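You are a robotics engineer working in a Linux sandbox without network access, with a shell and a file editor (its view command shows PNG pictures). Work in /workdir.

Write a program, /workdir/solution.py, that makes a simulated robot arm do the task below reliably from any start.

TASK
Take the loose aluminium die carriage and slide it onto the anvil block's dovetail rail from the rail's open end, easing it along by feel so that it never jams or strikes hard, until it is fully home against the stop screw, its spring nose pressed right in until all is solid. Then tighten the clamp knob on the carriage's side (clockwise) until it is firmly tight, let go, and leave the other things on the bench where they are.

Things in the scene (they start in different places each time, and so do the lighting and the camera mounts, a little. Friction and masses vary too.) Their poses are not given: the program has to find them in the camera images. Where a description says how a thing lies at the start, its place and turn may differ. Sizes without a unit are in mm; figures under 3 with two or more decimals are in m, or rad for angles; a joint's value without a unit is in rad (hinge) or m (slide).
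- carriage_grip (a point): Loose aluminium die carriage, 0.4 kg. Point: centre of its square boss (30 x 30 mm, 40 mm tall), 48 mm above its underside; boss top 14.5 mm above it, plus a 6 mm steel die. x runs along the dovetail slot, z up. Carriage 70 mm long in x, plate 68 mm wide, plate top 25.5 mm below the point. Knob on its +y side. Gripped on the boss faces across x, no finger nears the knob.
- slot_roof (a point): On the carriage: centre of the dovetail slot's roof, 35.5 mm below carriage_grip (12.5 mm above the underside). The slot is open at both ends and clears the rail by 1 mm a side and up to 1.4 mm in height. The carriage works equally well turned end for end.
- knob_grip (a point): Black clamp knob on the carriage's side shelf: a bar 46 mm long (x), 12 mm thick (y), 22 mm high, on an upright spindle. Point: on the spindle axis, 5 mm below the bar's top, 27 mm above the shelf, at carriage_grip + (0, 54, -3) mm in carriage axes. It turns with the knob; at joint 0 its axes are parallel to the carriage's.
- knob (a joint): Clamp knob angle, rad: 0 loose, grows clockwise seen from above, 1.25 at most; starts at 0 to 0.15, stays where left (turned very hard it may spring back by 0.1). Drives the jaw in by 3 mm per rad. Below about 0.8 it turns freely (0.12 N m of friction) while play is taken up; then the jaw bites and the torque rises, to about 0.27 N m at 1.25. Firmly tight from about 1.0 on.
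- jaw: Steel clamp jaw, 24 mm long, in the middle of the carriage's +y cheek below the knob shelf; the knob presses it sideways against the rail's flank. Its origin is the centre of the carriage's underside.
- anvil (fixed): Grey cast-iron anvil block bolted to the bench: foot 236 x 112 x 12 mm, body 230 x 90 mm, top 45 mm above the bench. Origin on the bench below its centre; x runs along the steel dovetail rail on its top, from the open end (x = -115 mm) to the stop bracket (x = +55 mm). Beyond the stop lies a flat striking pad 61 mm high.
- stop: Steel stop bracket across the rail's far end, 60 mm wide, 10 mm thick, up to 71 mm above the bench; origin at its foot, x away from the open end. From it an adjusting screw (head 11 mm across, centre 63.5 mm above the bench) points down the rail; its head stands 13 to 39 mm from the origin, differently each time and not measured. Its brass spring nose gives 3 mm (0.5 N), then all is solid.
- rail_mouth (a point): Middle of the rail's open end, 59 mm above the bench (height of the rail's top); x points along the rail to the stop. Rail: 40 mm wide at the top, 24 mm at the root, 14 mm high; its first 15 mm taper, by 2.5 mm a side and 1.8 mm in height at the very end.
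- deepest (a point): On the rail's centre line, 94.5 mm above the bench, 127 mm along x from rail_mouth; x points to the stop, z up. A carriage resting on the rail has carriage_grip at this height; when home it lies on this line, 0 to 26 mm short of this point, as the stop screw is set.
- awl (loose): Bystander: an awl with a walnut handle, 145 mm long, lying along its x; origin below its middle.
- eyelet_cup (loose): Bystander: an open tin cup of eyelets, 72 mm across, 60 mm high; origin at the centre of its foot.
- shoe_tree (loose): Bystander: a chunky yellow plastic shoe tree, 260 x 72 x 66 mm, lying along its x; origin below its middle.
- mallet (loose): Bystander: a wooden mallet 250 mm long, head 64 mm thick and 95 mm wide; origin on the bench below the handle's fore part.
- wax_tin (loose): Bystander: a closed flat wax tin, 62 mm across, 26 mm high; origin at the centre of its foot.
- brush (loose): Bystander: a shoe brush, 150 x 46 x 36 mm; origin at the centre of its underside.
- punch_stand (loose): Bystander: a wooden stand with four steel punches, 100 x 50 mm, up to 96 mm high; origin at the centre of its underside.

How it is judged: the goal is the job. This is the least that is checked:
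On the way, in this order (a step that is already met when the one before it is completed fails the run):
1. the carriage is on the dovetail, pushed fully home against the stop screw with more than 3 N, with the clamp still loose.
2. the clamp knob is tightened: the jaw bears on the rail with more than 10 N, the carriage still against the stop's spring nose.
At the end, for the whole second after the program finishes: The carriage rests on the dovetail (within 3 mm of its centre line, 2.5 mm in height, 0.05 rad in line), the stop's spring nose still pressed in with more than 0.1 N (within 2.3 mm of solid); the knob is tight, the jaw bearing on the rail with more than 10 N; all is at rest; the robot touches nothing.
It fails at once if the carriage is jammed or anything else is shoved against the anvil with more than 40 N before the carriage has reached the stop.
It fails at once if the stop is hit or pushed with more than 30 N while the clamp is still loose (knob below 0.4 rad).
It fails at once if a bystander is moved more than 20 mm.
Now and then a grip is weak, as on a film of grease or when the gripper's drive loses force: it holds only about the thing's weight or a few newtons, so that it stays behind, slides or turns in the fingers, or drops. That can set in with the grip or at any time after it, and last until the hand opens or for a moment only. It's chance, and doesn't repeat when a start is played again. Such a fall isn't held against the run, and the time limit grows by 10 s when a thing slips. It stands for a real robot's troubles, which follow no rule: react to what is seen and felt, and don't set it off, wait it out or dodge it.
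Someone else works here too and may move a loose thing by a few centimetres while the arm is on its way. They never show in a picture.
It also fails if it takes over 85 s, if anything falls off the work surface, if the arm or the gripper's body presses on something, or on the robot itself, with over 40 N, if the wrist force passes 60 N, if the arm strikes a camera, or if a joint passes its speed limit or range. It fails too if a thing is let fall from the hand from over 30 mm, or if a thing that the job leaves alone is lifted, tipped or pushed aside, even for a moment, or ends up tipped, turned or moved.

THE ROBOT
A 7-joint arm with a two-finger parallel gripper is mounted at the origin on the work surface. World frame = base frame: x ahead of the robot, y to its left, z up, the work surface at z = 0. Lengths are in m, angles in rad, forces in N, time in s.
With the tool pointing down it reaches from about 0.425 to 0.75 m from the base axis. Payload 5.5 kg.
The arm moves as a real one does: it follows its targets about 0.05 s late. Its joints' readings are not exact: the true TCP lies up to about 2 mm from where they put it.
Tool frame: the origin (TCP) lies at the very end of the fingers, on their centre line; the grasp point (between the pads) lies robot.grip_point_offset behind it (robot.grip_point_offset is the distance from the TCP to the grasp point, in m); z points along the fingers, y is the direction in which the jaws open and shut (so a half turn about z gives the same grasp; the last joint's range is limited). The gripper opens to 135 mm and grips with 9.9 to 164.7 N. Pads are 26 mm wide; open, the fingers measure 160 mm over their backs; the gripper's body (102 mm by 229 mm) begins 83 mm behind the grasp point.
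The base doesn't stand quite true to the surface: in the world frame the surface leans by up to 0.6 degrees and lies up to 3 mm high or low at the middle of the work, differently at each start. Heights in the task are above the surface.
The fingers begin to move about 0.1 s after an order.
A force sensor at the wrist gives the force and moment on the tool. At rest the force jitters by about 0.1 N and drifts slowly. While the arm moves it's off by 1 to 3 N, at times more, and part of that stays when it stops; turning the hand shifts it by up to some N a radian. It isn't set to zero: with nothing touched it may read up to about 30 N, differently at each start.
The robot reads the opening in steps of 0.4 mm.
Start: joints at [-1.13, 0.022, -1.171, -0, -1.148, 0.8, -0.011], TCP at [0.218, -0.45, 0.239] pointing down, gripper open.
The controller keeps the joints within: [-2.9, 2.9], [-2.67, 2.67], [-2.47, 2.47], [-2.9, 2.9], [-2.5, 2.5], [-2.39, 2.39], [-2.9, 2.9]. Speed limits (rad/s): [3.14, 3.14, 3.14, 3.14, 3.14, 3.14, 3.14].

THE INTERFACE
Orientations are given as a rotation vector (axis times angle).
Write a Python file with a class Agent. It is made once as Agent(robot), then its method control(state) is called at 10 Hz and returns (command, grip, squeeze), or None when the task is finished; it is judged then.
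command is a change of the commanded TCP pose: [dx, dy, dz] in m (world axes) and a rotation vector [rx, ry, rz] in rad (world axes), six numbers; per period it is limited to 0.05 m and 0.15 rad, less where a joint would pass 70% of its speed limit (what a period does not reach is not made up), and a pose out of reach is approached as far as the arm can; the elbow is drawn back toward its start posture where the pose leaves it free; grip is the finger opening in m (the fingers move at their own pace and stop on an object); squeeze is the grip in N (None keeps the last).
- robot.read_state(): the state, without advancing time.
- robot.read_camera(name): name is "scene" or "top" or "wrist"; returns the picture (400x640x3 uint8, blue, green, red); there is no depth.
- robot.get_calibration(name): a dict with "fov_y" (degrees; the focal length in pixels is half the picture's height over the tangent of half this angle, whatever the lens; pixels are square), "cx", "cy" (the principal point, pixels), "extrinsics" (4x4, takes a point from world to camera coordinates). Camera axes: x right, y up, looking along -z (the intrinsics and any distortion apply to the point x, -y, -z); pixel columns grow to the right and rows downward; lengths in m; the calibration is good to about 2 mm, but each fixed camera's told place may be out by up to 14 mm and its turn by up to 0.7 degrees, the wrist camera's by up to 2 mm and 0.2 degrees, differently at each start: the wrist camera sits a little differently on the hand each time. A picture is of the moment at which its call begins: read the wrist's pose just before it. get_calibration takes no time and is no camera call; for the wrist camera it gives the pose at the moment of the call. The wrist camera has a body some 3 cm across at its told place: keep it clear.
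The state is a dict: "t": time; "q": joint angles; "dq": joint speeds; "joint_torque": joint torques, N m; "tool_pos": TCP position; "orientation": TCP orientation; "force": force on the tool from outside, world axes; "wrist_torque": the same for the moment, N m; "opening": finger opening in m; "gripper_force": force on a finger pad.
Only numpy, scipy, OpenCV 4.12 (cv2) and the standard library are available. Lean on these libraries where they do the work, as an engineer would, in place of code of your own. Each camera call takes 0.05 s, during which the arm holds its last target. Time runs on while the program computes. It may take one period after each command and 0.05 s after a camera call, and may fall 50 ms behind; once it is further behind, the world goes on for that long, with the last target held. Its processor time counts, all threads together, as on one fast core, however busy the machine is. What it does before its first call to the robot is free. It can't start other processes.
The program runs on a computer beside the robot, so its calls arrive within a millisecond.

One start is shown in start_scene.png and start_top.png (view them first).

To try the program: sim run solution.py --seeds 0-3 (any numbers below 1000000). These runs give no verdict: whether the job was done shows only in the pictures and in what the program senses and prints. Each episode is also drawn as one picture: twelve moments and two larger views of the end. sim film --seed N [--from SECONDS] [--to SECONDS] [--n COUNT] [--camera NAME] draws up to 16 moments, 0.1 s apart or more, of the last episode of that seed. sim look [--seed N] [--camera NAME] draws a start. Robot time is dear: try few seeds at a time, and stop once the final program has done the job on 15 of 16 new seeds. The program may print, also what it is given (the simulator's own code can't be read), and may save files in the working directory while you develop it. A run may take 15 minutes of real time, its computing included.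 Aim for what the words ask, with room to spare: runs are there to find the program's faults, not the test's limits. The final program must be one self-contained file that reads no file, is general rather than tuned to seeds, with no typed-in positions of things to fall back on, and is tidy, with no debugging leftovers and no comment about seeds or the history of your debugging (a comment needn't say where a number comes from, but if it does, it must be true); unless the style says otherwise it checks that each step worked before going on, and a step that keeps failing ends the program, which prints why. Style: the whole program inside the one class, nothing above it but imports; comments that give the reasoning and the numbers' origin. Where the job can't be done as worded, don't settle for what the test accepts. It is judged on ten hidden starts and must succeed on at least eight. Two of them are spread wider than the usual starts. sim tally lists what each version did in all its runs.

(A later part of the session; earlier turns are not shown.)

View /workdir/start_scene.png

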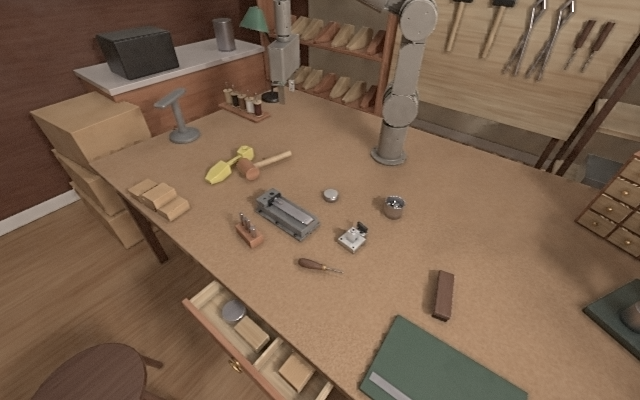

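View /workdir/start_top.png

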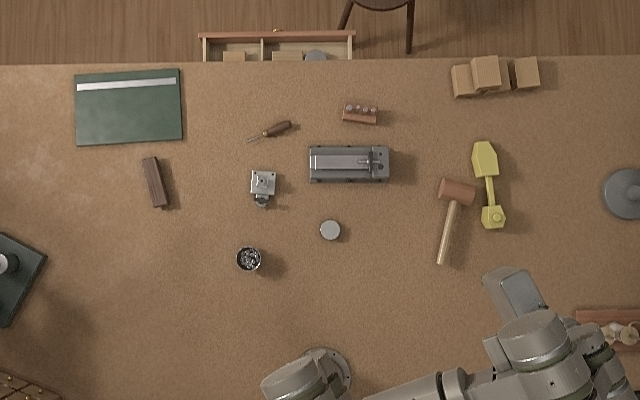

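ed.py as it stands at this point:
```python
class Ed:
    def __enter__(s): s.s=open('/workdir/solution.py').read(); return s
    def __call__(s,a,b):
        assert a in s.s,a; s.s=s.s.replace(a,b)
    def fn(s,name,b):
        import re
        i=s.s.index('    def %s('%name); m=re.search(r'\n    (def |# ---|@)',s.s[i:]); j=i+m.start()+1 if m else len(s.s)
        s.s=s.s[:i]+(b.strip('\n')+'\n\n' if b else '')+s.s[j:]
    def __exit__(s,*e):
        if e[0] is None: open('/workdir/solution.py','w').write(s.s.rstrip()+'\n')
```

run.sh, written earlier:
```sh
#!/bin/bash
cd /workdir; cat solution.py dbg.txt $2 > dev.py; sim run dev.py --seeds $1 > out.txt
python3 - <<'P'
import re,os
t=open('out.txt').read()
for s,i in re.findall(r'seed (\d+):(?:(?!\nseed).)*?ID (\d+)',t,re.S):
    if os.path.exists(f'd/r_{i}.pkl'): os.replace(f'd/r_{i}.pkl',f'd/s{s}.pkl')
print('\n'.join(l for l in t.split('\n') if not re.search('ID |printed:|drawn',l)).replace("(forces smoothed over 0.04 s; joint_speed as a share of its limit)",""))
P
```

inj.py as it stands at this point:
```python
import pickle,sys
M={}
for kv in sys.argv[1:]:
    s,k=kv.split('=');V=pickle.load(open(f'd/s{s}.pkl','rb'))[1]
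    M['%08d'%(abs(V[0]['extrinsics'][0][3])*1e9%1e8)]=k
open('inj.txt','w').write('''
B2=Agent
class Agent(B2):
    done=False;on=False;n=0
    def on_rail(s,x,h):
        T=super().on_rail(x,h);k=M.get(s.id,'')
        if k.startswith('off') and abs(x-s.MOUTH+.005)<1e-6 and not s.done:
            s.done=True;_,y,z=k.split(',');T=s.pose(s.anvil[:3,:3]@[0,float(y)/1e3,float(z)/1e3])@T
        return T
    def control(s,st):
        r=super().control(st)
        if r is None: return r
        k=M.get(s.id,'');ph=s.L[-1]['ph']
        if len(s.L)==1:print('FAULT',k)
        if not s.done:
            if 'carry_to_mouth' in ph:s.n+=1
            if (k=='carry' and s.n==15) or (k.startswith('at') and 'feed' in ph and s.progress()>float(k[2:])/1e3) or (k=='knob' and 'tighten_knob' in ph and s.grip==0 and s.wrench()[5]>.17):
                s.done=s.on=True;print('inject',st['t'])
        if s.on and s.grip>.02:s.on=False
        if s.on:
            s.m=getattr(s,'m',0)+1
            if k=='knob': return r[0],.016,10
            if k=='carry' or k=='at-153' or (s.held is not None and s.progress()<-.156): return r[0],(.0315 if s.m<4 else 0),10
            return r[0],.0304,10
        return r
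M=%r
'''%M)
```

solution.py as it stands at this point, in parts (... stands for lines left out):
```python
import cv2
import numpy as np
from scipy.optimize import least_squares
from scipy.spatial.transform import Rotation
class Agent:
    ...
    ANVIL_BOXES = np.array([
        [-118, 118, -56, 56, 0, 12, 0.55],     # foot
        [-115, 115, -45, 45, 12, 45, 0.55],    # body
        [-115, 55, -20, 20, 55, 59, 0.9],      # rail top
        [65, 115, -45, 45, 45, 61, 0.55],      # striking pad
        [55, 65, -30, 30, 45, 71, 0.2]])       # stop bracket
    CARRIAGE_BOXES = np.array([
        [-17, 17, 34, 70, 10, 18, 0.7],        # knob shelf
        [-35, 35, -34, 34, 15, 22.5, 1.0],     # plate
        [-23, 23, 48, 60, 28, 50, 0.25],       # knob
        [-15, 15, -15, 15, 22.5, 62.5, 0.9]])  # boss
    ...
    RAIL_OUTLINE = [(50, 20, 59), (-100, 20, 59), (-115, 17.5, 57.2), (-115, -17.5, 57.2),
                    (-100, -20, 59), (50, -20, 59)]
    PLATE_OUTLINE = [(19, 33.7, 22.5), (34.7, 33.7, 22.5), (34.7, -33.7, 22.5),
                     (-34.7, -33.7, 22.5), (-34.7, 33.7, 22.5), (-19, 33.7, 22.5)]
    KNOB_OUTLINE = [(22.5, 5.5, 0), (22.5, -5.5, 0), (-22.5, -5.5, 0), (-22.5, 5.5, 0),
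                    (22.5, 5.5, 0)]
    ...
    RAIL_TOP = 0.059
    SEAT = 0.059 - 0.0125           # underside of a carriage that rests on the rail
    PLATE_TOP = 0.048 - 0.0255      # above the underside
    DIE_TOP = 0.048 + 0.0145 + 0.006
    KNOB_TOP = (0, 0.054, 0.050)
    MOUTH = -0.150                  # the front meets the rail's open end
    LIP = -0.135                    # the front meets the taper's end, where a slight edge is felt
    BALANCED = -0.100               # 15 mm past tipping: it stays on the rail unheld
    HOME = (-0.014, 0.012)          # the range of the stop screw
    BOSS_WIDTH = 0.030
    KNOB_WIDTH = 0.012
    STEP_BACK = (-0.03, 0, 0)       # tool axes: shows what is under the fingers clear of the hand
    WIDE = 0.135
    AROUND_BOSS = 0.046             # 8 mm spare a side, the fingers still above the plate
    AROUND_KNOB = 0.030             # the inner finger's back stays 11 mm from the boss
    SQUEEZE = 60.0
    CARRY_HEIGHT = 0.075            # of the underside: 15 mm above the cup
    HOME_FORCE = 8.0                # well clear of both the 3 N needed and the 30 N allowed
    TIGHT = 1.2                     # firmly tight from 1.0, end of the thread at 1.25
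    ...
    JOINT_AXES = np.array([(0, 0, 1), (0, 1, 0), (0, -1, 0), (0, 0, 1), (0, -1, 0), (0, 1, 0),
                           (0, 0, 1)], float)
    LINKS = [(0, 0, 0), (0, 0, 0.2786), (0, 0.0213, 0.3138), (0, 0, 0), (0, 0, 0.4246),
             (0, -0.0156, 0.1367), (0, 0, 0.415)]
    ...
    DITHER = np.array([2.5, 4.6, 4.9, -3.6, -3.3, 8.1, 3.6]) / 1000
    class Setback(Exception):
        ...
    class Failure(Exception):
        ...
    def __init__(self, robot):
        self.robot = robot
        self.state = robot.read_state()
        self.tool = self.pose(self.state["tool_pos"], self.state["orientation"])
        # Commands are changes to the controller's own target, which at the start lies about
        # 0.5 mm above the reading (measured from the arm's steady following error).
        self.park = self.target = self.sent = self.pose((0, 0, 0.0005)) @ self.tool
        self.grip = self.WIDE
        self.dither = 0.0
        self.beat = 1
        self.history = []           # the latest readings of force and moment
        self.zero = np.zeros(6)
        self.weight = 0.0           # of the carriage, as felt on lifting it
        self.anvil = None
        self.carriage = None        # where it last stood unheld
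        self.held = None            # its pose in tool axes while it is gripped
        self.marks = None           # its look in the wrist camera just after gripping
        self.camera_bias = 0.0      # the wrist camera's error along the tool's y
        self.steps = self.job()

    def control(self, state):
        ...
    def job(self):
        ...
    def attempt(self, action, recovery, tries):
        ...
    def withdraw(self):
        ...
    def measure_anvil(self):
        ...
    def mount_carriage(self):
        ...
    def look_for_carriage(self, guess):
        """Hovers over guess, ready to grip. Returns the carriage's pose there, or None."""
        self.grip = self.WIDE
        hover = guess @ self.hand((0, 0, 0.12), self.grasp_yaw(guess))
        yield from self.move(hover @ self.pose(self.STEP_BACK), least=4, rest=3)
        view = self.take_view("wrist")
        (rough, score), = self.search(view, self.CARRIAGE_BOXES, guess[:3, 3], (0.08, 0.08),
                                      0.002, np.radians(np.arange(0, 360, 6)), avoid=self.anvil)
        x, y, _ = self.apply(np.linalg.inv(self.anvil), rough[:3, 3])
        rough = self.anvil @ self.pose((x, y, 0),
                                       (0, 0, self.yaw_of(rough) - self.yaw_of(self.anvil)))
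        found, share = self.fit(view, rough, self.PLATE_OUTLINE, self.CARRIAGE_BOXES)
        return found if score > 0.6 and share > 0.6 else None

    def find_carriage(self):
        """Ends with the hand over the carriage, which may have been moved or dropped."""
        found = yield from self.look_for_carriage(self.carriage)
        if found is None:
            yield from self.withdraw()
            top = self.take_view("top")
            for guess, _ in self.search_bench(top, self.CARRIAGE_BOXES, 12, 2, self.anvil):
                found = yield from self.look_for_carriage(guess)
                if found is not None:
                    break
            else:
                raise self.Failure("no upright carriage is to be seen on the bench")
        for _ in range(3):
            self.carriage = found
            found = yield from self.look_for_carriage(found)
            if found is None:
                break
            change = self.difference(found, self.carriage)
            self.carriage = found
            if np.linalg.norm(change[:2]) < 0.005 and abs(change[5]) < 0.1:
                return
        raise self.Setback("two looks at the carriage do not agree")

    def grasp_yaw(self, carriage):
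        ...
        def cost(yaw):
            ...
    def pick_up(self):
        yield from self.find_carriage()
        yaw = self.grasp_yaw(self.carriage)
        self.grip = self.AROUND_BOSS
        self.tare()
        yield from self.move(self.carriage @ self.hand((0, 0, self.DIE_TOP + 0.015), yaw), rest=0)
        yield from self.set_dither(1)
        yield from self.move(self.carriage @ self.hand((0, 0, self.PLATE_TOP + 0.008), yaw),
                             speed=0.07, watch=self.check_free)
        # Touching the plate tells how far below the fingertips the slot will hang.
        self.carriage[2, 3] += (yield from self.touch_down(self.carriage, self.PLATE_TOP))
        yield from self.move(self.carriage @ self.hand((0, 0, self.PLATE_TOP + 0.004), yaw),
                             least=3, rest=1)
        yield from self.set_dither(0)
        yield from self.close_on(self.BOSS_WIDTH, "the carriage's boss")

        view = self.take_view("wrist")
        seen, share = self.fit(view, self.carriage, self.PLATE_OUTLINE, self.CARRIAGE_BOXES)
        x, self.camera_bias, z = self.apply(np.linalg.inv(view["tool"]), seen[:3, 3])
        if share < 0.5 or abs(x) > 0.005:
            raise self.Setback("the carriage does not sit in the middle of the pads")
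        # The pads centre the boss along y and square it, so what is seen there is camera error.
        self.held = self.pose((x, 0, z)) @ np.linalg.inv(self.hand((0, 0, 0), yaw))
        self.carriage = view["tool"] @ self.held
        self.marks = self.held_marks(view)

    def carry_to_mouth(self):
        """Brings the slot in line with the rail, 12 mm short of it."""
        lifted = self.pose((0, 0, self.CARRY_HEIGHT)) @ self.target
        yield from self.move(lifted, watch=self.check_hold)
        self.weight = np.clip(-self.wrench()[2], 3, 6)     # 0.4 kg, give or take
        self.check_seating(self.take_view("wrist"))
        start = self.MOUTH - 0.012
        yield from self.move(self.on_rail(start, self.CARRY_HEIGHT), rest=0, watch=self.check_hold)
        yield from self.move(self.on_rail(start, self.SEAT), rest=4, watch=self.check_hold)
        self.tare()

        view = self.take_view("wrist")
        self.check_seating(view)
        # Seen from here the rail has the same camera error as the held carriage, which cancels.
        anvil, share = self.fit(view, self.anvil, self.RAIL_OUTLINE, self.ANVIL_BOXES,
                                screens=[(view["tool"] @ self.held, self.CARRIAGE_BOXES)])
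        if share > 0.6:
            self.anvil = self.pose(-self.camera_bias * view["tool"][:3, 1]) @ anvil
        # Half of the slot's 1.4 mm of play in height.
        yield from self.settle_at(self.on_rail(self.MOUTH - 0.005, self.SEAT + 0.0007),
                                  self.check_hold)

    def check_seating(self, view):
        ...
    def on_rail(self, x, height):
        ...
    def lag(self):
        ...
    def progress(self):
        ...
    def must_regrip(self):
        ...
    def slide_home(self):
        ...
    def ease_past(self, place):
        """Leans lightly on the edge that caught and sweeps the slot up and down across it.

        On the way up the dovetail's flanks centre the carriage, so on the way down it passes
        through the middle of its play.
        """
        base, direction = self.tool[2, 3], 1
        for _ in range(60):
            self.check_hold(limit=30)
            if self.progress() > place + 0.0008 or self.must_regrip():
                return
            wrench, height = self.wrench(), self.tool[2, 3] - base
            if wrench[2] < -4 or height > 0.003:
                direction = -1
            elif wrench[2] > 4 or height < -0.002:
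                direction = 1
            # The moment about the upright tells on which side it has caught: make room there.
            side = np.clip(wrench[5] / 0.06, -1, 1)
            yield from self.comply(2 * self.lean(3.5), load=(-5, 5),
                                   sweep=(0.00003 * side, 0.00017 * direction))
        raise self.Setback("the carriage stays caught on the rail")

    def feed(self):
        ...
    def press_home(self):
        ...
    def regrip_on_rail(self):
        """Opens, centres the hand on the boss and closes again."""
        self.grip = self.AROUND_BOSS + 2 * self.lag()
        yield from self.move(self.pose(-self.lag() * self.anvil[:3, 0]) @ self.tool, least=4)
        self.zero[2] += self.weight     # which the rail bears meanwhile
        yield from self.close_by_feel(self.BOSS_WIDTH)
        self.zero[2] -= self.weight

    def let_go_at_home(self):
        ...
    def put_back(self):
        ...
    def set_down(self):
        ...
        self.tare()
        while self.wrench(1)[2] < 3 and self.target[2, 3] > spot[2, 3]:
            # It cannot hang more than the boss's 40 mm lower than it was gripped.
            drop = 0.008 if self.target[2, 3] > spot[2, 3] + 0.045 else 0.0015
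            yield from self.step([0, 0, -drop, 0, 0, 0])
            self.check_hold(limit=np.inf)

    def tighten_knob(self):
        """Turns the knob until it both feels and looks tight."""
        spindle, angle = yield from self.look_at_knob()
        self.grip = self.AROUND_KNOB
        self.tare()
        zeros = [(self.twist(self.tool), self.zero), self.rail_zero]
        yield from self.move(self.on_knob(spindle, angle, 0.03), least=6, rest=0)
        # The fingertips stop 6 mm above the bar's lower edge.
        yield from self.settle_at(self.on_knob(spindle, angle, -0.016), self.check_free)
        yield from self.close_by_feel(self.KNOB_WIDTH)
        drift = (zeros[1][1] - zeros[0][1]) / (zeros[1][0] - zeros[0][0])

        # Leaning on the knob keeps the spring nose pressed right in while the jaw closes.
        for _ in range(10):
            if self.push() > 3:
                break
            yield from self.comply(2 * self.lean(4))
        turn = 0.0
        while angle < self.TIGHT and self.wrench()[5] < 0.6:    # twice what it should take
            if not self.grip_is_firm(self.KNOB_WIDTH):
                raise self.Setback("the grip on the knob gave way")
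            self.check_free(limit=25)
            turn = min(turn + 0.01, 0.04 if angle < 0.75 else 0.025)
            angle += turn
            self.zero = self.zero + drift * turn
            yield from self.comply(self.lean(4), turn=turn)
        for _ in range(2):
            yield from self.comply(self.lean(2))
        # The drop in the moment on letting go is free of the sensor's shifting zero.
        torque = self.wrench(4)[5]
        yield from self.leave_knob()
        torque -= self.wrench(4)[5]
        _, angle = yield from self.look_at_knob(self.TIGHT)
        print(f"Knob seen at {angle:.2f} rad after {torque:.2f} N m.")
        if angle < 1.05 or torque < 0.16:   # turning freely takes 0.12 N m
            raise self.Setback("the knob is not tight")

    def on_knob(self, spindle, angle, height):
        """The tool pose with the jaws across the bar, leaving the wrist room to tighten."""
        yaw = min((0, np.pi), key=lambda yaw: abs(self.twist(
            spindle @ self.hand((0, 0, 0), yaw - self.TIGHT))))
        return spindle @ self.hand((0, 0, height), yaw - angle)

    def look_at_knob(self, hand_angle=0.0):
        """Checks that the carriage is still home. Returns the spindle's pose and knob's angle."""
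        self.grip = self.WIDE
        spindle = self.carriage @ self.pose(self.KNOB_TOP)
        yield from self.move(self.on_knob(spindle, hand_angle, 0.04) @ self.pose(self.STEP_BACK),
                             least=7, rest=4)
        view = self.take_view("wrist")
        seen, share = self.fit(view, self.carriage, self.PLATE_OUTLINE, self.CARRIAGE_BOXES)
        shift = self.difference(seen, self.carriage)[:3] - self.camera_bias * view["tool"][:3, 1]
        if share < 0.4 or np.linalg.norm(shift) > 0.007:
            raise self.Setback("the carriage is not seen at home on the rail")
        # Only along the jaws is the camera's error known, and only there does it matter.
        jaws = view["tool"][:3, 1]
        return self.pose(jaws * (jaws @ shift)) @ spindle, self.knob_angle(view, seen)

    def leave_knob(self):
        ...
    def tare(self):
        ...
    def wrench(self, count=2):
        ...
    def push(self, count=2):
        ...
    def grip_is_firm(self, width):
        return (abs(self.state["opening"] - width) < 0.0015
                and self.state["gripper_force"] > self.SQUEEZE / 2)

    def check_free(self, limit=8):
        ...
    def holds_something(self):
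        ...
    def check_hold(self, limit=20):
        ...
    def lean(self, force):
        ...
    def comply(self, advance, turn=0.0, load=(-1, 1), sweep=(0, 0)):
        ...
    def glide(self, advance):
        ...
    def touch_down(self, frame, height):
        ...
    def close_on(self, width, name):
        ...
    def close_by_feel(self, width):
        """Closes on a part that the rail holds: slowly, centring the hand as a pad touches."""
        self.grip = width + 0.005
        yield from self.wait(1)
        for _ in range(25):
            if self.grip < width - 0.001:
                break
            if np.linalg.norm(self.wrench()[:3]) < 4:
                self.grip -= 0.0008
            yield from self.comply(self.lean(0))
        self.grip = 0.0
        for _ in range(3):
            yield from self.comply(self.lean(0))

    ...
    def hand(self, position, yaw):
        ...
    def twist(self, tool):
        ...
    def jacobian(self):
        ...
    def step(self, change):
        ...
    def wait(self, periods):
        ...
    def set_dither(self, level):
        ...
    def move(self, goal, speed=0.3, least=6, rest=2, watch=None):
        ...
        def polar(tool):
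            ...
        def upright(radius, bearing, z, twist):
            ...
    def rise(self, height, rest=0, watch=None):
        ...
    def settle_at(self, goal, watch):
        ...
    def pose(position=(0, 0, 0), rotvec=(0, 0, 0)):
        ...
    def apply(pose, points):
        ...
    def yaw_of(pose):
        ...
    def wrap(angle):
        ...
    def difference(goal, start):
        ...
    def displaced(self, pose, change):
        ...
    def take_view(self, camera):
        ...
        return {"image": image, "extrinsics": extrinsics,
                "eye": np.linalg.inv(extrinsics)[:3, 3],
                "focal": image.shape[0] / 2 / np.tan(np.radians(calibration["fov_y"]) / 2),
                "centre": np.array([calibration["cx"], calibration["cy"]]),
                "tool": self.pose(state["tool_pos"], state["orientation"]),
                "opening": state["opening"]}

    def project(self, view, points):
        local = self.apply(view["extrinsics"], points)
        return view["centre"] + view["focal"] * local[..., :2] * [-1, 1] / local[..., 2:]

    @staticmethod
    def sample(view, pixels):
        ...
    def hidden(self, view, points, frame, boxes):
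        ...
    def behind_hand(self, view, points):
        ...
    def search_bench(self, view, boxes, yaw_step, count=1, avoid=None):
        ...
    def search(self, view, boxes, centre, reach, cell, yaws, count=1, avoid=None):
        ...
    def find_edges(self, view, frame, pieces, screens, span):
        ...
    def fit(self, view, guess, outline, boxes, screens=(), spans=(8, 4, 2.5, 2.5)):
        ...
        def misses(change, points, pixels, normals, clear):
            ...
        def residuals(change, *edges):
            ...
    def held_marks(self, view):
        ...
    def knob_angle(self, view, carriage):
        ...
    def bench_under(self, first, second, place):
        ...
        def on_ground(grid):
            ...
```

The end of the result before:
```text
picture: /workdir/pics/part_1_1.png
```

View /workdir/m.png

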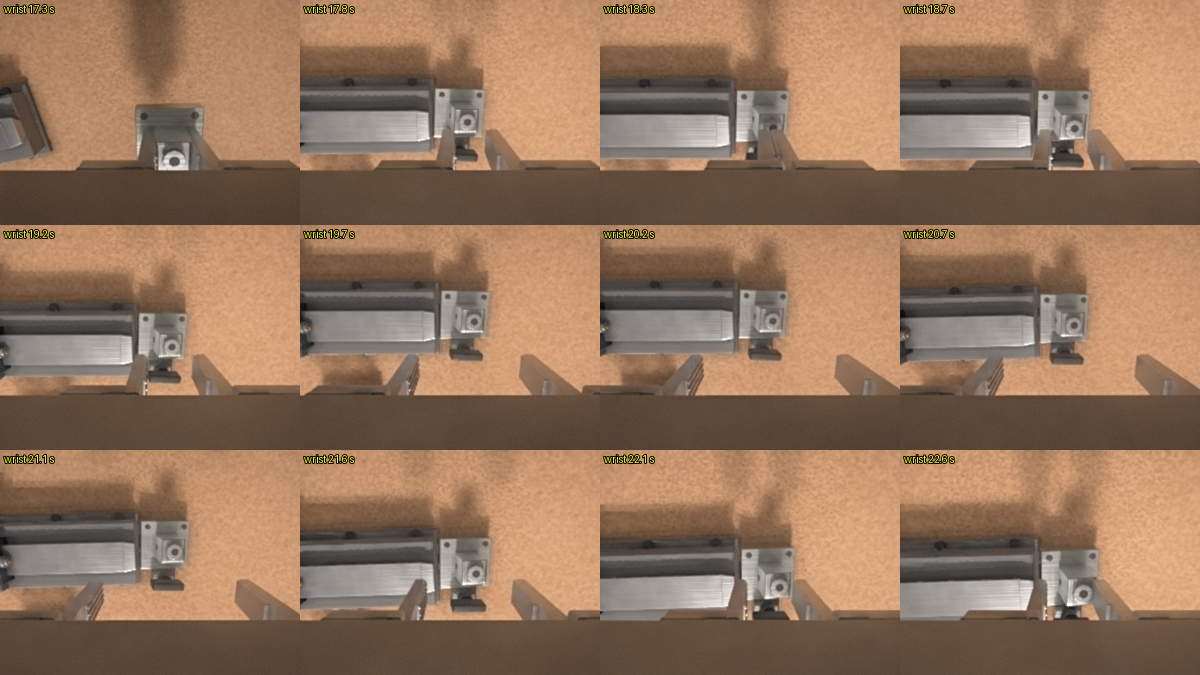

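```bash
cd /workdir; python3 - <<'E'
from ed import *
with Ed() as e:
    e('''        self.grip = self.AROUND_BOSS
        self.tare()
        yield from self.move(self.carriage @ self.hand((0, 0, self.DIE_TOP + 0.015), yaw), rest=0)
        yield from self.set_dither(1)
        yield from self.move(self.carriage @ self.hand((0, 0, self.PLATE_TOP + 0.008), yaw),
                             speed=0.07, watch=self.check_free)
''','''        # A fallen carriage may lie against something: keep the fingers' backs 3 mm inside the
        # plate's outline, and go slowly enough to stop at a touch.
        self.grip, speed = (0.039, 0.018) if self.fallen else (self.AROUND_BOSS, 0.06)
        self.tare()
        yield from self.move(self.carriage @ self.hand((0, 0, self.DIE_TOP + 0.012), yaw), least=7)
        _, share = self.fit(self.take_view("wrist"), self.carriage, self.PLATE_OUTLINE,
                            self.CARRIAGE_BOXES)
        if share < 0.5:
            raise self.Setback("the carriage is no longer under the hand")
        yield from self.set_dither(1)
        yield from self.move(self.carriage @ self.hand((0, 0, self.PLATE_TOP + 0.007), yaw),
                             speed=speed, watch=self.check_free)
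''')
    e("        return found if score > 0.6 and share > 0.6 else None","        return self.unbiased(view, found) if score > 0.6 and share > 0.6 else None")
    e('''self.pose(-self.camera_bias * view["tool"][:3, 1]) @ anvil''','''self.unbiased(view, anvil)''')
    e('''self.difference(seen, self.carriage)[:3] - self.camera_bias * view["tool"][:3, 1]''','''self.difference(self.unbiased(view, seen), self.carriage)[:3]''')
    e('''    def project(''','''    def unbiased(self, view, pose):
        """A pose seen by the wrist camera, less what is known of that camera's error."""
        return self.pose(-self.camera_bias * view["tool"][:3, 1]) @ pose

    def project(''')
    e('''                    raise
            x, y''','''                    raise
                self.fallen = True
            x, y''')
    e("        self.anvil = None\n","""        self.anvil = None
        self.rail_yaw = None        # the hand's yaw, in anvil axes, for sliding
        self.rail_zero = None       # the wrist's twist and the sensor's zero at that yaw
""")
    e("        self.camera_bias = 0.0 ","        self.fallen = False         # whether it has dropped from the fingers\n        self.turned = 0.0           # the knob angle that the hand has got to\n        self.camera_bias = 0.0 ")
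    e("        self.weight = 0.0           # of the carriage, as felt on lifting it\n","")
    e("        self.fallen = False ","        self.weight = 0.0           # its weight, as felt on lifting it\n        self.fallen = False ")
    e('''        yield from self.move(self.on_rail(start, self.CARRY_HEIGHT), rest=0, watch=self.check_hold)
        yield from self.move(self.on_rail(start, self.SEAT), rest=4, watch=self.check_hold)
''','''        # The quick part ends well short, so that a fall does not throw it against the anvil.
        yield from self.move(self.on_rail(start - 0.015, self.CARRY_HEIGHT), speed=0.18, rest=0,
                             watch=self.check_hold)
        yield from self.move(self.on_rail(start, self.SEAT), rest=4, watch=self.check_hold)
''')
    e("self.SQUEEZE / 2","0.75 * self.SQUEEZE")
    e("for _ in range(60):","for _ in range(90):");e("height > 0.003","height > 0.008")
    e("        through the middle of its play.\n","        through the middle of its play. The sweep may go far up: it can have sunk in the grip.\n")
    e.fn('tighten_knob','''
    def tighten_knob(self):
        """Turns the knob until it both feels and looks tight."""
        spindle, self.turned = yield from self.look_at_knob()
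        self.grip = self.AROUND_KNOB
        self.tare()
        twist, zero = self.rail_zero
        drift = (zero - self.zero) / (twist - self.twist(self.tool))
        yield from self.move(self.on_knob(spindle, 0.03), rest=0)
        # The fingertips stop 6 mm above the bar's lower edge.
        yield from self.settle_at(self.on_knob(spindle, -0.016), self.check_free)
        yield from self.close_by_feel(self.KNOB_WIDTH)

        # Leaning on the knob keeps the spring nose pressed right in while the jaw closes.
        for _ in range(10):
            if self.push() > 3:
                break
            yield from self.comply(2 * self.lean(4))
        turn = 0.0
        while self.turned < self.TIGHT and self.wrench()[5] < 0.6:  # twice what it should take
            if not self.grip_is_firm(self.KNOB_WIDTH):
                raise self.Setback("the grip on the knob gave way")
            self.check_free(limit=25)
            turn = min(turn + 0.01, 0.04 if self.turned < 0.75 else 0.025)  # slower as it bites
            self.turned += turn
            self.zero = self.zero + drift * turn
            yield from self.comply(self.lean(4), turn=turn)
        for _ in range(2):
            yield from self.comply(self.lean(2))

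        # The drop in the moment on letting go is free of the sensor's shifting zero.
        torque = self.wrench(4)[5]
        yield from self.leave_knob()
        torque -= self.wrench(4)[5]
        _, angle = yield from self.look_at_knob()
        print(f"Knob seen at {angle:.2f} rad after {torque:.2f} N m.")
        if angle < 1.05 or torque < 0.16:   # turning freely takes 0.12 N m
            raise self.Setback("the knob is not tight")
''')
    e("on_knob(self, spindle, angle, height)","on_knob(self, spindle, height)");e("height), yaw - angle)","height), yaw - self.turned)")
    e("look_at_knob(self, hand_angle=0.0)","look_at_knob(self)");e("spindle, hand_angle, 0.04","spindle, 0.04")
    e('''        for _ in range(3):
            yield from self.comply(self.lean(0))
''','''        for _ in range(6):
            yield from self.comply(self.lean(0))
            if self.grip_is_firm(width):
                break
''')
    e.fn('close_on','''
    def close_on_boss(self):
        self.grip = 0.0
        for _ in range(8):
            yield from self.wait(1)
            if self.grip_is_firm(self.BOSS_WIDTH):
                yield from self.wait(1)
                return
        raise self.Setback("the fingers have no firm grip on the carriage's boss")
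''')
    e('''close_on(self.BOSS_WIDTH, "the carriage's boss")''','close_on_boss()')
E
sed -i "s/s.wrench()\[5\]>.17/s.turned>.6/; s/k=='carry' and s.n==15/k[:5]=='carry' and s.n==int(k[5:])/; s/if k=='carry' or/if k[:5]=='carry' or/" inj.py
python3 inj.py 1=carry17 2=carry14 3=carry26 4=at-146 5=knob; ./run.sh 1-5 inj.txt
```

```text
seed 1: ran (61.19 s, 1.59 s of it while the program computed)
  peaks : {'wrist_N': 12.79, 'joint_speed': 0.4}
    FAULT carry17
    inject 17.9917
    Setback at 18.6 s: the carriage slipped out of the fingers.
    Knob seen at 1.15 rad after 0.26 N m.
    Done at 59.8 s: the carriage is home and clamped.
seed 2: ran (66.68 s, 2.08 s of it while the program computed)
  peaks : {'wrist_N': 15.89, 'joint_speed': 0.4}; upsets: ['carriage was moved 19 mm at 8.9 s']
    FAULT carry14
    inject 17.5167
    Setback at 18.1 s: the carriage slipped out of the fingers.
    Knob seen at 1.15 rad after 0.25 N m.
    Done at 65.3 s: the carriage is home and clamped.
seed 3: ran (72.58 s, 2.08 s of it while the program computed)
  peaks : {'wrist_N': 18.19, 'joint_speed': 0.4}; upsets: ['carriage was moved 25 mm at 4.6 s']
    FAULT carry26
    Setback at 17.4 s: the carriage slipped out of the fingers.
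    inject 29.2833
    Setback at 29.9 s: the carriage slipped out of the fingers.
    Knob seen at 1.16 rad after 0.26 N m.
    Done at 71.2 s: the carriage is home and clamped.
seed 4: ran (55.45 s, 1.2 s of it while the program computed)
  peaks : {'wrist_N': 12.02, 'joint_speed': 0.4}
    FAULT at-146
    inject 22.5
    The carriage caught at 24.1 s; easing it past.
    The carriage caught at 26.5 s; easing it past.
    The grip gave way on the rail at 30.5 s; gripping anew.
    Knob seen at 1.15 rad after 0.26 N m.
    Done at 54.0 s: the carriage is home and clamped.
seed 5: ran (52.24 s, 1.14 s of it while the program computed)
  peaks : {'wrist_N': 15.36, 'joint_speed': 0.4}
    FAULT knob
    inject 40.3417
    Setback at 40.4 s: the grip on the knob gave way.
    Knob seen at 1.15 rad after 0.27 N m.
    Done at 50.9 s: the carriage is home and clamped.
5 run
```

```bash
cd /workdir; python3 show.py 2 | sed -n 13,26p; cat solution.py > p5.py; cat >> p5.py <<'E'
class Agent(Agent):
    def control(s,st):
        v=s.take_view('top');(A,a),=s.search_bench(v,s.ANVIL_BOXES,6)
        (_,f),=s.search(v,s.ANVIL_BOXES,np.array([.5,0]),(.27,.6),.004,[s.yaw_of(A)+np.pi])
        C=s.search_bench(v,s.CARRIAGE_BOXES,12,2,A)
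        print('R',np.round([*A[:2,3],s.yaw_of(A),a,a-f,*C[0][0][:2,3],C[0][1],C[1][1]],3).tolist())
E
sim run p5.py --seeds 200-229 | grep ' R '; sed -n 1,470p solution.py; awk 'length>100' solution.py
```

```text
16.1 fit held_marks [ 0.07 -0.03 -0.    1.86] 1.00
17.0 fit held_marks [ 0.07 -0.03 -0.    1.29] 0.96
marks [ 0.    0.01 -0.01  0.21]
20.0 search [(array([0.59, 0.1 ]), 0.1, 0.38)]
20.0 fit look_for_carriage [ 0.18  0.08  0.   92.13] 0.38
23.2 search [(array([0.61, 0.13]), -1.88, 0.86), (array([0.75, 0.6 ]), 3.14, 0.63)]
26.7 search [(array([0.59, 0.13]), -1.99, 0.89)]
26.7 fit look_for_carriage [-0.78  0.64  0.   25.7 ] 0.96
27.7 search [(array([0.59, 0.13]), -1.99, 0.89)]
27.7 fit look_for_carriage [-0.48 -0.58  0.   27.26] 0.96
28.8 fit pick_up [-0.48 -0.37  0.    2.13] 0.96
touch -0.42
35.0 fit pick_up [-0.03 -0.61  0.    0.72] 1.00
35.0 fit held_marks [ 0.05 -0.03  0.   -0.16] 1.00
    R [0.52, -0.088, -1.78, 0.912, 0.019, 0.548, 0.148, 0.909, 0.549]
    R [0.564, -0.052, -1.571, 0.882, 0.021, 0.644, 0.26, 0.864, 0.579]
    R [0.616, -0.072, -1.466, 0.891, 0.014, 0.528, 0.296, 0.88, 0.533]
    R [0.632, -0.192, -1.78, 0.896, 0.021, 0.56, 0.36, 0.898, 0.622]
    R [0.58, -0.056, -1.676, 0.889, 0.027, 0.604, 0.256, 0.873, 0.574]
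    R [0.584, -0.152, -1.78, 0.877, 0.024, 0.48, 0.108, 0.903, 0.608]
    R [0.616, -0.04, -1.676, 0.87, 0.021, 0.664, 0.212, 0.871, 0.504]
    R [0.62, -0.036, -1.571, 0.916, 0.02, 0.528, 0.2, 0.868, 0.598]
    R [0.644, 0.004, -1.571, 0.922, 0.015, 0.48, 0.392, 0.895, 0.581]
    R [0.588, -0.168, -1.885, 0.85, 0.031, 0.392, 0.332, 0.857, 0.427]
    R [0.516, -0.096, -1.571, 0.889, 0.024, 0.416, 0.152, 0.847, 0.564]
    R [0.528, -0.224, -1.466, 0.888, 0.021, 0.476, 0.384, 0.892, 0.64]
    R [0.484, -0.132, -1.466, 0.858, 0.013, 0.564, 0.172, 0.827, 0.575]
    R [0.644, -0.02, -1.571, 0.881, 0.023, 0.404, 0.288, 0.875, 0.558]
    R [0.46, 0.0, -1.361, 0.861, 0.022, 0.588, 0.292, 0.896, 0.653]
    R [0.536, -0.18, -1.361, 0.863, 0.015, 0.464, 0.188, 0.852, 0.694]
    R [0.664, -0.152, -1.571, 0.892, 0.022, 0.568, 0.244, 0.873, 0.658]
    R [0.568, -0.104, -1.466, 0.872, 0.016, 0.516, 0.32, 0.851, 0.701]
    R [0.628, -0.144, -1.466, 0.91, 0.019, 0.436, 0.316, 0.9, 0.576]
    R [0.624, -0.1, -1.257, 0.862, 0.018, 0.4, 0.332, 0.889, 0.529]
    R [0.536, -0.084, -1.361, 0.849, 0.024, 0.472, 0.352, 0.875, 0.646]
    R [0.488, -0.212, -1.571, 0.86, 0.019, 0.608, 0.26, 0.827, 0.563]
    R [0.668, -0.052, -1.361, 0.857, 0.014, 0.48, 0.2, 0.791, 0.622]
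    R [0.516, -0.14, -1.676, 0.89, 0.023, 0.668, 0.252, 0.885, 0.586]
    R [0.472, -0.192, -1.78, 0.842, 0.02, 0.52, 0.316, 0.854, 0.59]
    R [0.64, -0.192, -1.466, 0.906, 0.022, 0.428, 0.344, 0.896, 0.599]
    R [0.628, 0.008, -1.361, 0.877, 0.016, 0.552, 0.252, 0.865, 0.665]
    R [0.584, -0.008, -1.676, 0.878, 0.023, 0.536, 0.196, 0.864, 0.47]
    R [0.608, -0.196, -1.676, 0.892, 0.017, 0.644, 0.144, 0.84, 0.455]
    R [0.508, -0.164, -1.676, 0.858, 0.024, 0.632, 0.172, 0.853, 0.612]
import cv2
import numpy as np
from scipy.optimize import least_squares
from scipy.spatial.transform import Rotation


class Agent:
    """Slides the die carriage onto the anvil's dovetail and clamps it.

    The top camera says roughly where things are, the wrist camera measures them, and the
    wrist force guides every move made in contact. The job is written as generators that
    yield one command per control period. Poses are 4x4 matrices; units are m, rad, N, s.
    """

    # Shapes as boxes (x0, x1, y0, y1, z0, z1 in mm; brightness relative to the bench), lowest
    # first. Sizes are the task's; the shelf, the pad's length and the brightnesses were read
    # from pictures. The carriage's origin is the centre of its underside.
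    ANVIL_BOXES = np.array([
        [-118, 118, -56, 56, 0, 12, 0.55],     # foot
        [-115, 115, -45, 45, 12, 45, 0.55],    # body
        [-115, 55, -20, 20, 55, 59, 0.9],      # rail top
        [65, 115, -45, 45, 45, 61, 0.55],      # striking pad
        [55, 65, -30, 30, 45, 71, 0.2]])       # stop bracket
    CARRIAGE_BOXES = np.array([
        [-17, 17, 34, 70, 10, 18, 0.7],        # knob shelf
        [-35, 35, -34, 34, 15, 22.5, 1.0],     # plate
        [-23, 23, 48, 60, 28, 50, 0.25],       # knob
        [-15, 15, -15, 15, 22.5, 62.5, 0.9]])  # boss

    # The sharp top edges of the rail and of the carriage's plate, as polylines in mm. The
    # anvil's body is left out because its edges are chamfered.
    RAIL_OUTLINE = [(50, 20, 59), (-100, 20, 59), (-115, 17.5, 57.2), (-115, -17.5, 57.2),
                    (-100, -20, 59), (50, -20, 59)]
    PLATE_OUTLINE = [(19, 33.7, 22.5), (34.7, 33.7, 22.5), (34.7, -33.7, 22.5),
                     (-34.7, -33.7, 22.5), (-34.7, 33.7, 22.5), (-19, 33.7, 22.5)]
    KNOB_OUTLINE = [(22.5, 5.5, 0), (22.5, -5.5, 0), (-22.5, -5.5, 0), (-22.5, 5.5, 0),
                    (22.5, 5.5, 0)]

    # Heights and places from the task. Places on the rail are the anvil's x of the carriage's
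    # centre, which is 35 mm behind its front.
    RAIL_TOP = 0.059
    SEAT = 0.059 - 0.0125           # underside of a carriage that rests on the rail
    PLATE_TOP = 0.048 - 0.0255      # above the underside
    DIE_TOP = 0.048 + 0.0145 + 0.006
    KNOB_TOP = (0, 0.054, 0.050)
    MOUTH = -0.150                  # the front meets the rail's open end
    LIP = -0.135                    # the front meets the taper's end, where a slight edge is felt
    BALANCED = -0.100               # 15 mm past tipping: it stays on the rail unheld
    HOME = (-0.014, 0.012)          # the range of the stop screw
    BOSS_WIDTH = 0.030
    KNOB_WIDTH = 0.012

    STEP_BACK = (-0.03, 0, 0)       # tool axes: shows what is under the fingers clear of the hand
    WIDE = 0.135
    AROUND_BOSS = 0.046             # 8 mm spare a side, the fingers still above the plate
    AROUND_KNOB = 0.030             # the inner finger's back stays 11 mm from the boss
    SQUEEZE = 60.0
    CARRY_HEIGHT = 0.075            # of the underside: 15 mm above the cup
    HOME_FORCE = 8.0                # well clear of both the 3 N needed and the 30 N allowed
    TIGHT = 1.2                     # firmly tight from 1.0, end of the thread at 1.25

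    # The arm's joint axes and link offsets, fitted to its joint and TCP readings.
    JOINT_AXES = np.array([(0, 0, 1), (0, 1, 0), (0, -1, 0), (0, 0, 1), (0, -1, 0), (0, 1, 0),
                           (0, 0, 1)], float)
    LINKS = [(0, 0, 0), (0, 0, 0.2786), (0, 0.0213, 0.3138), (0, 0, 0), (0, 0, 0.4246),
             (0, -0.0156, 0.1367), (0, 0, 0.415)]
    # Joint friction leaves a dead band of 2 to 4 mm at the tool, more than the slot's play.
    # Rocking each joint's target by nearly what it takes to break loose (measured friction
    # over measured servo stiffness) brings that down to about 1 mm and hardly moves the tool.
    DITHER = np.array([2.5, 4.6, 4.9, -3.6, -3.3, 8.1, 3.6]) / 1000

    class Setback(Exception):
        """A step did not work; it may be tried again."""

    class Failure(Exception):
        """The job cannot be finished."""

    def __init__(self, robot):
        self.robot = robot
        self.state = robot.read_state()
        self.tool = self.pose(self.state["tool_pos"], self.state["orientation"])
        # Commands are changes to the controller's own target, which at the start lies about
        # 0.5 mm above the reading (measured from the arm's steady following error).
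        self.park = self.target = self.sent = self.pose((0, 0, 0.0005)) @ self.tool
        self.grip = self.WIDE
        self.dither = 0.0
        self.beat = 1
        self.history = []           # the latest readings of force and moment
        self.zero = np.zeros(6)
        self.anvil = None
        self.rail_yaw = None        # the hand's yaw, in anvil axes, for sliding
        self.rail_zero = None       # the wrist's twist and the sensor's zero at that yaw
        self.carriage = None        # where it last stood unheld
        self.held = None            # its pose in tool axes while it is gripped
        self.marks = None           # its look in the wrist camera just after gripping
        self.weight = 0.0           # its weight, as felt on lifting it
        self.fallen = False         # whether it has dropped from the fingers
        self.turned = 0.0           # the knob angle that the hand has got to
        self.camera_bias = 0.0      # the wrist camera's error along the tool's y
        self.steps = self.job()

    def control(self, state):
        self.state = state
        self.tool = self.pose(state["tool_pos"], state["orientation"])
        self.history = self.history[-3:] + [np.r_[state["force"], state["wrist_torque"]]]
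        try:
            return next(self.steps, None)
        except (self.Setback, self.Failure) as reason:
            print(f"Giving up at {state['t']:.1f} s: {reason}.")
            return None

    # ------------------------------------------------------------------ the job

    def job(self):
        yield from self.attempt(self.measure_anvil, self.withdraw, 2)
        yield from self.attempt(self.mount_carriage, self.put_back, 4)
        yield from self.attempt(self.tighten_knob, self.leave_knob, 4)
        print(f"Done at {self.state['t']:.1f} s: the carriage is home and clamped.")

    def attempt(self, action, recovery, tries):
        for left in reversed(range(tries)):
            try:
                return (yield from action())
            except self.Setback as reason:
                print(f"Setback at {self.state['t']:.1f} s: {reason}.")
                yield from recovery()
                if not left:
                    raise self.Failure(f"{reason}, on the last of {tries} tries") from None

    def withdraw(self):
        """Takes the empty hand out of the top camera's way."""
        yield from self.rise(0.15)
        self.grip = self.WIDE
        yield from self.move(self.park)

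    def measure_anvil(self):
        """Finds the rail's place and lean by sight, and its height by touch."""
        top = self.take_view("top")
        (rough, score), = self.search_bench(top, self.ANVIL_BOXES, 6)
        if score < 0.6:
            raise self.Setback("the top camera does not show the anvil")
        (self.carriage, _), = self.search_bench(top, self.CARRIAGE_BOXES, 12, avoid=rough)

        # The jaws lie along the rail, whichever way round twists the wrist less.
        self.rail_yaw = min((-np.pi / 2, np.pi / 2),
                            key=lambda yaw: abs(self.twist(rough @ self.hand((0, 0, 0), yaw))))
        views = []
        for x in (0.04, -0.06):
            yield from self.move(rough @ self.hand((x, 0, 0.13), self.rail_yaw), rest=3)
            views.append(self.take_view("wrist"))
        yaws = self.yaw_of(rough) + np.radians(np.arange(-9, 10, 1.5))
        (rough, _), = self.search(views[1], self.ANVIL_BOXES, rough[:3, 3], (0.05, 0.05), 0.002,
                                  yaws)
        bench = self.bench_under(*views, rough[:3, 3])
        if bench is not None:
            rough = bench @ self.pose(rotvec=(0, 0, self.yaw_of(rough)))
        self.anvil, share = self.fit(views[1], rough, self.RAIL_OUTLINE, self.ANVIL_BOXES)
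        if share < 0.6:
            raise self.Setback("the rail's edges do not show in the wrist camera")

        self.grip = 0.01
        self.tare()
        yield from self.settle_at(self.anvil @ self.hand((-0.085, 0, self.RAIL_TOP + 0.007),
                                                         self.rail_yaw), self.check_free)
        self.anvil[2, 3] += (yield from self.touch_down(self.anvil, self.RAIL_TOP))
        yield from self.rise(0.12)

    def mount_carriage(self):
        yield from self.pick_up()
        yield from self.carry_to_mouth()
        yield from self.slide_home()
        yield from self.let_go_at_home()

    def look_for_carriage(self, guess):
        """Hovers over guess, ready to grip. Returns the carriage's pose there, or None."""
        self.grip = self.WIDE
        hover = guess @ self.hand((0, 0, 0.12), self.grasp_yaw(guess))
        yield from self.move(hover @ self.pose(self.STEP_BACK), least=4, rest=3)
        view = self.take_view("wrist")
        (rough, score), = self.search(view, self.CARRIAGE_BOXES, guess[:3, 3], (0.08, 0.08),
                                      0.002, np.radians(np.arange(0, 360, 6)), avoid=self.anvil)
        x, y, _ = self.apply(np.linalg.inv(self.anvil), rough[:3, 3])
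        rough = self.anvil @ self.pose((x, y, 0),
                                       (0, 0, self.yaw_of(rough) - self.yaw_of(self.anvil)))
        found, share = self.fit(view, rough, self.PLATE_OUTLINE, self.CARRIAGE_BOXES)
        return self.unbiased(view, found) if score > 0.6 and share > 0.6 else None

    def find_carriage(self):
        """Ends with the hand over the carriage, which may have been moved or dropped."""
        found = yield from self.look_for_carriage(self.carriage)
        if found is None:
            yield from self.withdraw()
            top = self.take_view("top")
            for guess, _ in self.search_bench(top, self.CARRIAGE_BOXES, 12, 2, self.anvil):
                found = yield from self.look_for_carriage(guess)
                if found is not None:
                    break
            else:
                raise self.Failure("no upright carriage is to be seen on the bench")
        for _ in range(3):
            self.carriage = found
            found = yield from self.look_for_carriage(found)
            if found is None:
                break
            change = self.difference(found, self.carriage)
            self.carriage = found
            if np.linalg.norm(change[:2]) < 0.005 and abs(change[5]) < 0.1:
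                return
        raise self.Setback("two looks at the carriage do not agree")

    def grasp_yaw(self, carriage):
        """Which of the two grips across x to use; it settles the side the knob ends up on."""
        def cost(yaw):
            twist = abs(self.twist(carriage @ self.hand((0, 0, 0), yaw)))
            mounted = self.anvil @ self.pose(rotvec=(0, 0, self.rail_yaw - yaw))
            knob_reach = np.hypot(*self.apply(mounted, self.KNOB_TOP)[:2])
            overreach = max(0.45 - knob_reach, knob_reach - 0.72, 0)
            return twist + 100 * overreach + 100 * (twist > 2.7)
        return min((-np.pi / 2, np.pi / 2), key=cost)

    def pick_up(self):
        yield from self.find_carriage()
        yaw = self.grasp_yaw(self.carriage)
        # A fallen carriage may lie against something: keep the fingers' backs 3 mm inside the
        # plate's outline, and go slowly enough to stop at a touch.
        self.grip, speed = (0.039, 0.018) if self.fallen else (self.AROUND_BOSS, 0.06)
        self.tare()
        yield from self.move(self.carriage @ self.hand((0, 0, self.DIE_TOP + 0.012), yaw), least=7)
        _, share = self.fit(self.take_view("wrist"), self.carriage, self.PLATE_OUTLINE,
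                            self.CARRIAGE_BOXES)
        if share < 0.5:
            raise self.Setback("the carriage is no longer under the hand")
        yield from self.set_dither(1)
        yield from self.move(self.carriage @ self.hand((0, 0, self.PLATE_TOP + 0.007), yaw),
                             speed=speed, watch=self.check_free)
        # Touching the plate tells how far below the fingertips the slot will hang.
        self.carriage[2, 3] += (yield from self.touch_down(self.carriage, self.PLATE_TOP))
        yield from self.move(self.carriage @ self.hand((0, 0, self.PLATE_TOP + 0.004), yaw),
                             least=3, rest=1)
        yield from self.set_dither(0)
        yield from self.close_on_boss()

        view = self.take_view("wrist")
        seen, share = self.fit(view, self.carriage, self.PLATE_OUTLINE, self.CARRIAGE_BOXES)
        x, self.camera_bias, z = self.apply(np.linalg.inv(view["tool"]), seen[:3, 3])
        if share < 0.5 or abs(x) > 0.005:
            raise self.Setback("the carriage does not sit in the middle of the pads")
        # The pads centre the boss along y and square it, so what is seen there is camera error.
        self.held = self.pose((x, 0, z)) @ np.linalg.inv(self.hand((0, 0, 0), yaw))
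        self.carriage = view["tool"] @ self.held
        self.marks = self.held_marks(view)

    def carry_to_mouth(self):
        """Brings the slot in line with the rail, 12 mm short of it."""
        lifted = self.pose((0, 0, self.CARRY_HEIGHT)) @ self.target
        yield from self.move(lifted, watch=self.check_hold)
        self.weight = np.clip(-self.wrench()[2], 3, 6)     # 0.4 kg, give or take
        self.check_seating(self.take_view("wrist"))
        start = self.MOUTH - 0.012
        # The quick part ends well short, so that a fall does not throw it against the anvil.
        yield from self.move(self.on_rail(start - 0.015, self.CARRY_HEIGHT), speed=0.18, rest=0,
                             watch=self.check_hold)
        yield from self.move(self.on_rail(start, self.SEAT), rest=4, watch=self.check_hold)
        self.tare()

        view = self.take_view("wrist")
        self.check_seating(view)
        # Seen from here the rail has the same camera error as the held carriage, which cancels.
        anvil, share = self.fit(view, self.anvil, self.RAIL_OUTLINE, self.ANVIL_BOXES,
                                screens=[(view["tool"] @ self.held, self.CARRIAGE_BOXES)])
        if share > 0.6:
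            self.anvil = self.unbiased(view, anvil)
        # Half of the slot's 1.4 mm of play in height.
        yield from self.settle_at(self.on_rail(self.MOUTH - 0.005, self.SEAT + 0.0007),
                                  self.check_hold)

    def check_seating(self, view):
        if not self.grip_is_firm(self.BOSS_WIDTH):
            raise self.Setback("the grip on the carriage has gone weak")
        # The limits are about twice the marks' scatter. At the bore that is 1 mm of sliding
        # or 1 degree of turning, which the slot's play still forgives.
        plate, bore = np.abs(self.held_marks(view) - self.marks).max(1)
        if plate > 2.5 or bore > 1.1:
            raise self.Setback("the carriage has shifted in the fingers")

    def on_rail(self, x, height):
        """The tool pose that holds the carriage's origin at (x, 0, height) on the anvil."""
        tool = self.anvil @ self.hand((x, 0, height), self.rail_yaw)
        return tool @ self.pose(-self.held[:3, 3])

    def lag(self):
        """How far the boss trails the hand after prising weak fingers apart."""
        return max(self.state["opening"] - self.BOSS_WIDTH - 0.0004, 0) / 2

    def progress(self):
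        """Where along the rail the held carriage is."""
        return (np.linalg.inv(self.anvil) @ self.tool @ self.held)[0, 3] - self.lag()

    def must_regrip(self):
        """The grip is weak, and the rail can hold the carriage or is already holding it back."""
        return (not self.grip_is_firm(self.BOSS_WIDTH)
                and (self.progress() > self.BALANCED or self.lag() > 0.002))

    def slide_home(self):
        """Feeds the carriage along the rail and presses it against the stop."""
        for _ in range(8):
            yield from self.feed()
            place = self.progress()
            if self.must_regrip():
                print(f"The grip gave way on the rail at {self.state['t']:.1f} s; gripping anew.")
                yield from self.regrip_on_rail()
            elif place > self.HOME[0] - 0.004:
                if (yield from self.press_home()):
                    return
            else:
                print(f"The carriage caught at {self.state['t']:.1f} s; easing it past.")
                yield from self.ease_past(place)
        raise self.Setback("the carriage will not slide home")

    def ease_past(self, place):
        """Leans lightly on the edge that caught and sweeps the slot up and down across it.

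        On the way up the dovetail's flanks centre the carriage, so on the way down it passes
        through the middle of its play. The sweep may go far up: it can have sunk in the grip.
        """
        base, direction = self.tool[2, 3], 1
        for _ in range(90):
            self.check_hold(limit=30)
            if self.progress() > place + 0.0008 or self.must_regrip():
                return
            wrench, height = self.wrench(), self.tool[2, 3] - base
            if wrench[2] < -4 or height > 0.008:
                direction = -1
            elif wrench[2] > 4 or height < -0.002:
                direction = 1
            # The moment about the upright tells on which side it has caught: make room there.
            side = np.clip(wrench[5] / 0.06, -1, 1)
            yield from self.comply(2 * self.lean(3.5), load=(-5, 5),
                                   sweep=(0.00003 * side, 0.00017 * direction))
        raise self.Setback("the carriage stays caught on the rail")

    def feed(self):
        """Advances until something resists, or the grip is weak where it can be renewed."""
        advance = 0.0
        for _ in range(300):
            place = self.progress()
            force = self.anvil[:3, :3].T @ self.wrench()[:3]
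            self.check_hold(limit=30)
            if place > self.HOME[1] + 0.006:
                raise self.Setback("no stop was felt at the end of the rail")
            if self.push(1) > 6 or self.must_regrip():
                return
            # The arm builds up some 10 N per mm in contact and takes up to two periods to
            # stop, so it creeps wherever the rail's end, the lip or the stop screw may be met.
            if place < self.LIP + 0.002:
                pace = 0.0008 if place < self.LIP - 0.003 else 0.0005
            else:
                pace = np.clip(0.2 * (self.HOME[0] - 0.003 - place), 0.0005, 0.003)
            pace *= np.clip(1.5 - np.linalg.norm(force[1:]) / 10, 0, 1)
            advance = min(pace, advance + 0.0003)
            yield from self.glide(advance)

    def press_home(self):
        """Leans on the stop. True once the force holds and the carriage gives no further."""
        places = []
        for _ in range(30):
            if not self.grip_is_firm(self.BOSS_WIDTH):
                return False
            places = places + [self.progress()] if self.push() > 0.7 * self.HOME_FORCE else []
            if len(places) >= 5 and places[-1] - places[-5] < 0.0002:
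                return True
            yield from self.glide(self.lean(self.HOME_FORCE))
        return False

    def regrip_on_rail(self):
        """Opens, centres the hand on the boss and closes again."""
        self.grip = self.AROUND_BOSS + 2 * self.lag()
        yield from self.move(self.pose(-self.lag() * self.anvil[:3, 0]) @ self.tool, least=4)
        self.zero[2] += self.weight     # which the rail bears meanwhile
        yield from self.close_by_feel(self.BOSS_WIDTH)
        self.zero[2] -= self.weight

    def let_go_at_home(self):
        for _ in range(5):
            yield from self.glide(self.lean(3))
        self.carriage = self.on_rail(self.progress(), self.SEAT) @ self.held
        self.held = None
        self.grip = self.AROUND_BOSS
        yield from self.wait(3)
        yield from self.rise(0.135, rest=4)
        # The force sensor's zero shifts as the hand turns; this is one end of that turn.
        self.tare()
        self.rail_zero = (self.twist(self.tool), self.zero)

    def put_back(self):
        """Empties the hand safely, so that mounting can begin again."""
        if self.held is not None:
            yield from self.wait(3)     # time for the fingers to meet, if they are empty
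            try:
                yield from self.set_down()
            except self.Setback:
                if self.holds_something():
                    raise
                self.fallen = True
            x, y, _ = self.tool[:3, 3]
            self.carriage = self.pose((x, y, 0), (0, 0, self.yaw_of(self.tool @ self.held)))
            self.held = None
        self.grip = max(self.AROUND_BOSS, self.state["opening"] + 0.01)
        yield from self.wait(3)
        yield from self.rise(0.12)

    def set_down(self):
        """Returns the held carriage to the spot it came from, which is known to be clear."""
        self.check_hold(limit=np.inf)
        if self.dither:
            for _ in range(int((self.progress() - self.MOUTH + 0.012) / 0.002)):
                yield from self.glide(-0.002)
                self.check_hold(limit=30)
            yield from self.set_dither(0)
        spot = self.carriage @ np.linalg.inv(self.held)
        if np.linalg.norm(self.difference(spot, self.tool)[:2]) > 0.01:
            # Higher than on the way out, as it may now hang lower in the fingers.
            above = self.pose((0, 0, self.CARRY_HEIGHT + 0.015)) @ spot
            yield from self.rise(above[2, 3], watch=self.check_hold)
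            yield from self.move(above, rest=0, watch=self.check_hold)
        self.tare()
        while self.wrench(1)[2] < 3 and self.target[2, 3] > spot[2, 3]:
            # It cannot hang more than the boss's 40 mm lower than it was gripped.
            drop = 0.008 if self.target[2, 3] > spot[2, 3] + 0.045 else 0.0015
            yield from self.step([0, 0, -drop, 0, 0, 0])
            self.check_hold(limit=np.inf)

    def tighten_knob(self):
        """Turns the knob until it both feels and looks tight."""
        spindle, self.turned = yield from self.look_at_knob()
        self.grip = self.AROUND_KNOB
        self.tare()
        twist, zero = self.rail_zero
        drift = (zero - self.zero) / (twist - self.twist(self.tool))
        yield from self.move(self.on_knob(spindle, 0.03), rest=0)
        # The fingertips stop 6 mm above the bar's lower edge.
        yield from self.settle_at(self.on_knob(spindle, -0.016), self.check_free)
        yield from self.close_by_feel(self.KNOB_WIDTH)

        # Leaning on the knob keeps the spring nose pressed right in while the jaw closes.
        for _ in range(10):
            if self.push() > 3:
                break
            yield from self.comply(2 * self.lean(4))
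        turn = 0.0
        while self.turned < self.TIGHT and self.wrench()[5] < 0.6:  # twice what it should take
            if not self.grip_is_firm(self.KNOB_WIDTH):
                raise self.Setback("the grip on the knob gave way")
            self.check_free(limit=25)
            turn = min(turn + 0.01, 0.04 if self.turned < 0.75 else 0.025)  # slower as it bites
            self.turned += turn
            self.zero = self.zero + drift * turn
            yield from self.comply(self.lean(4), turn=turn)
        for _ in range(2):
            yield from self.comply(self.lean(2))

        # The drop in the moment on letting go is free of the sensor's shifting zero.
        torque = self.wrench(4)[5]
        yield from self.leave_knob()
        torque -= self.wrench(4)[5]
        _, angle = yield from self.look_at_knob()
        print(f"Knob seen at {angle:.2f} rad after {torque:.2f} N m.")
        if angle < 1.05 or torque < 0.16:   # turning freely takes 0.12 N m
            raise self.Setback("the knob is not tight")
```

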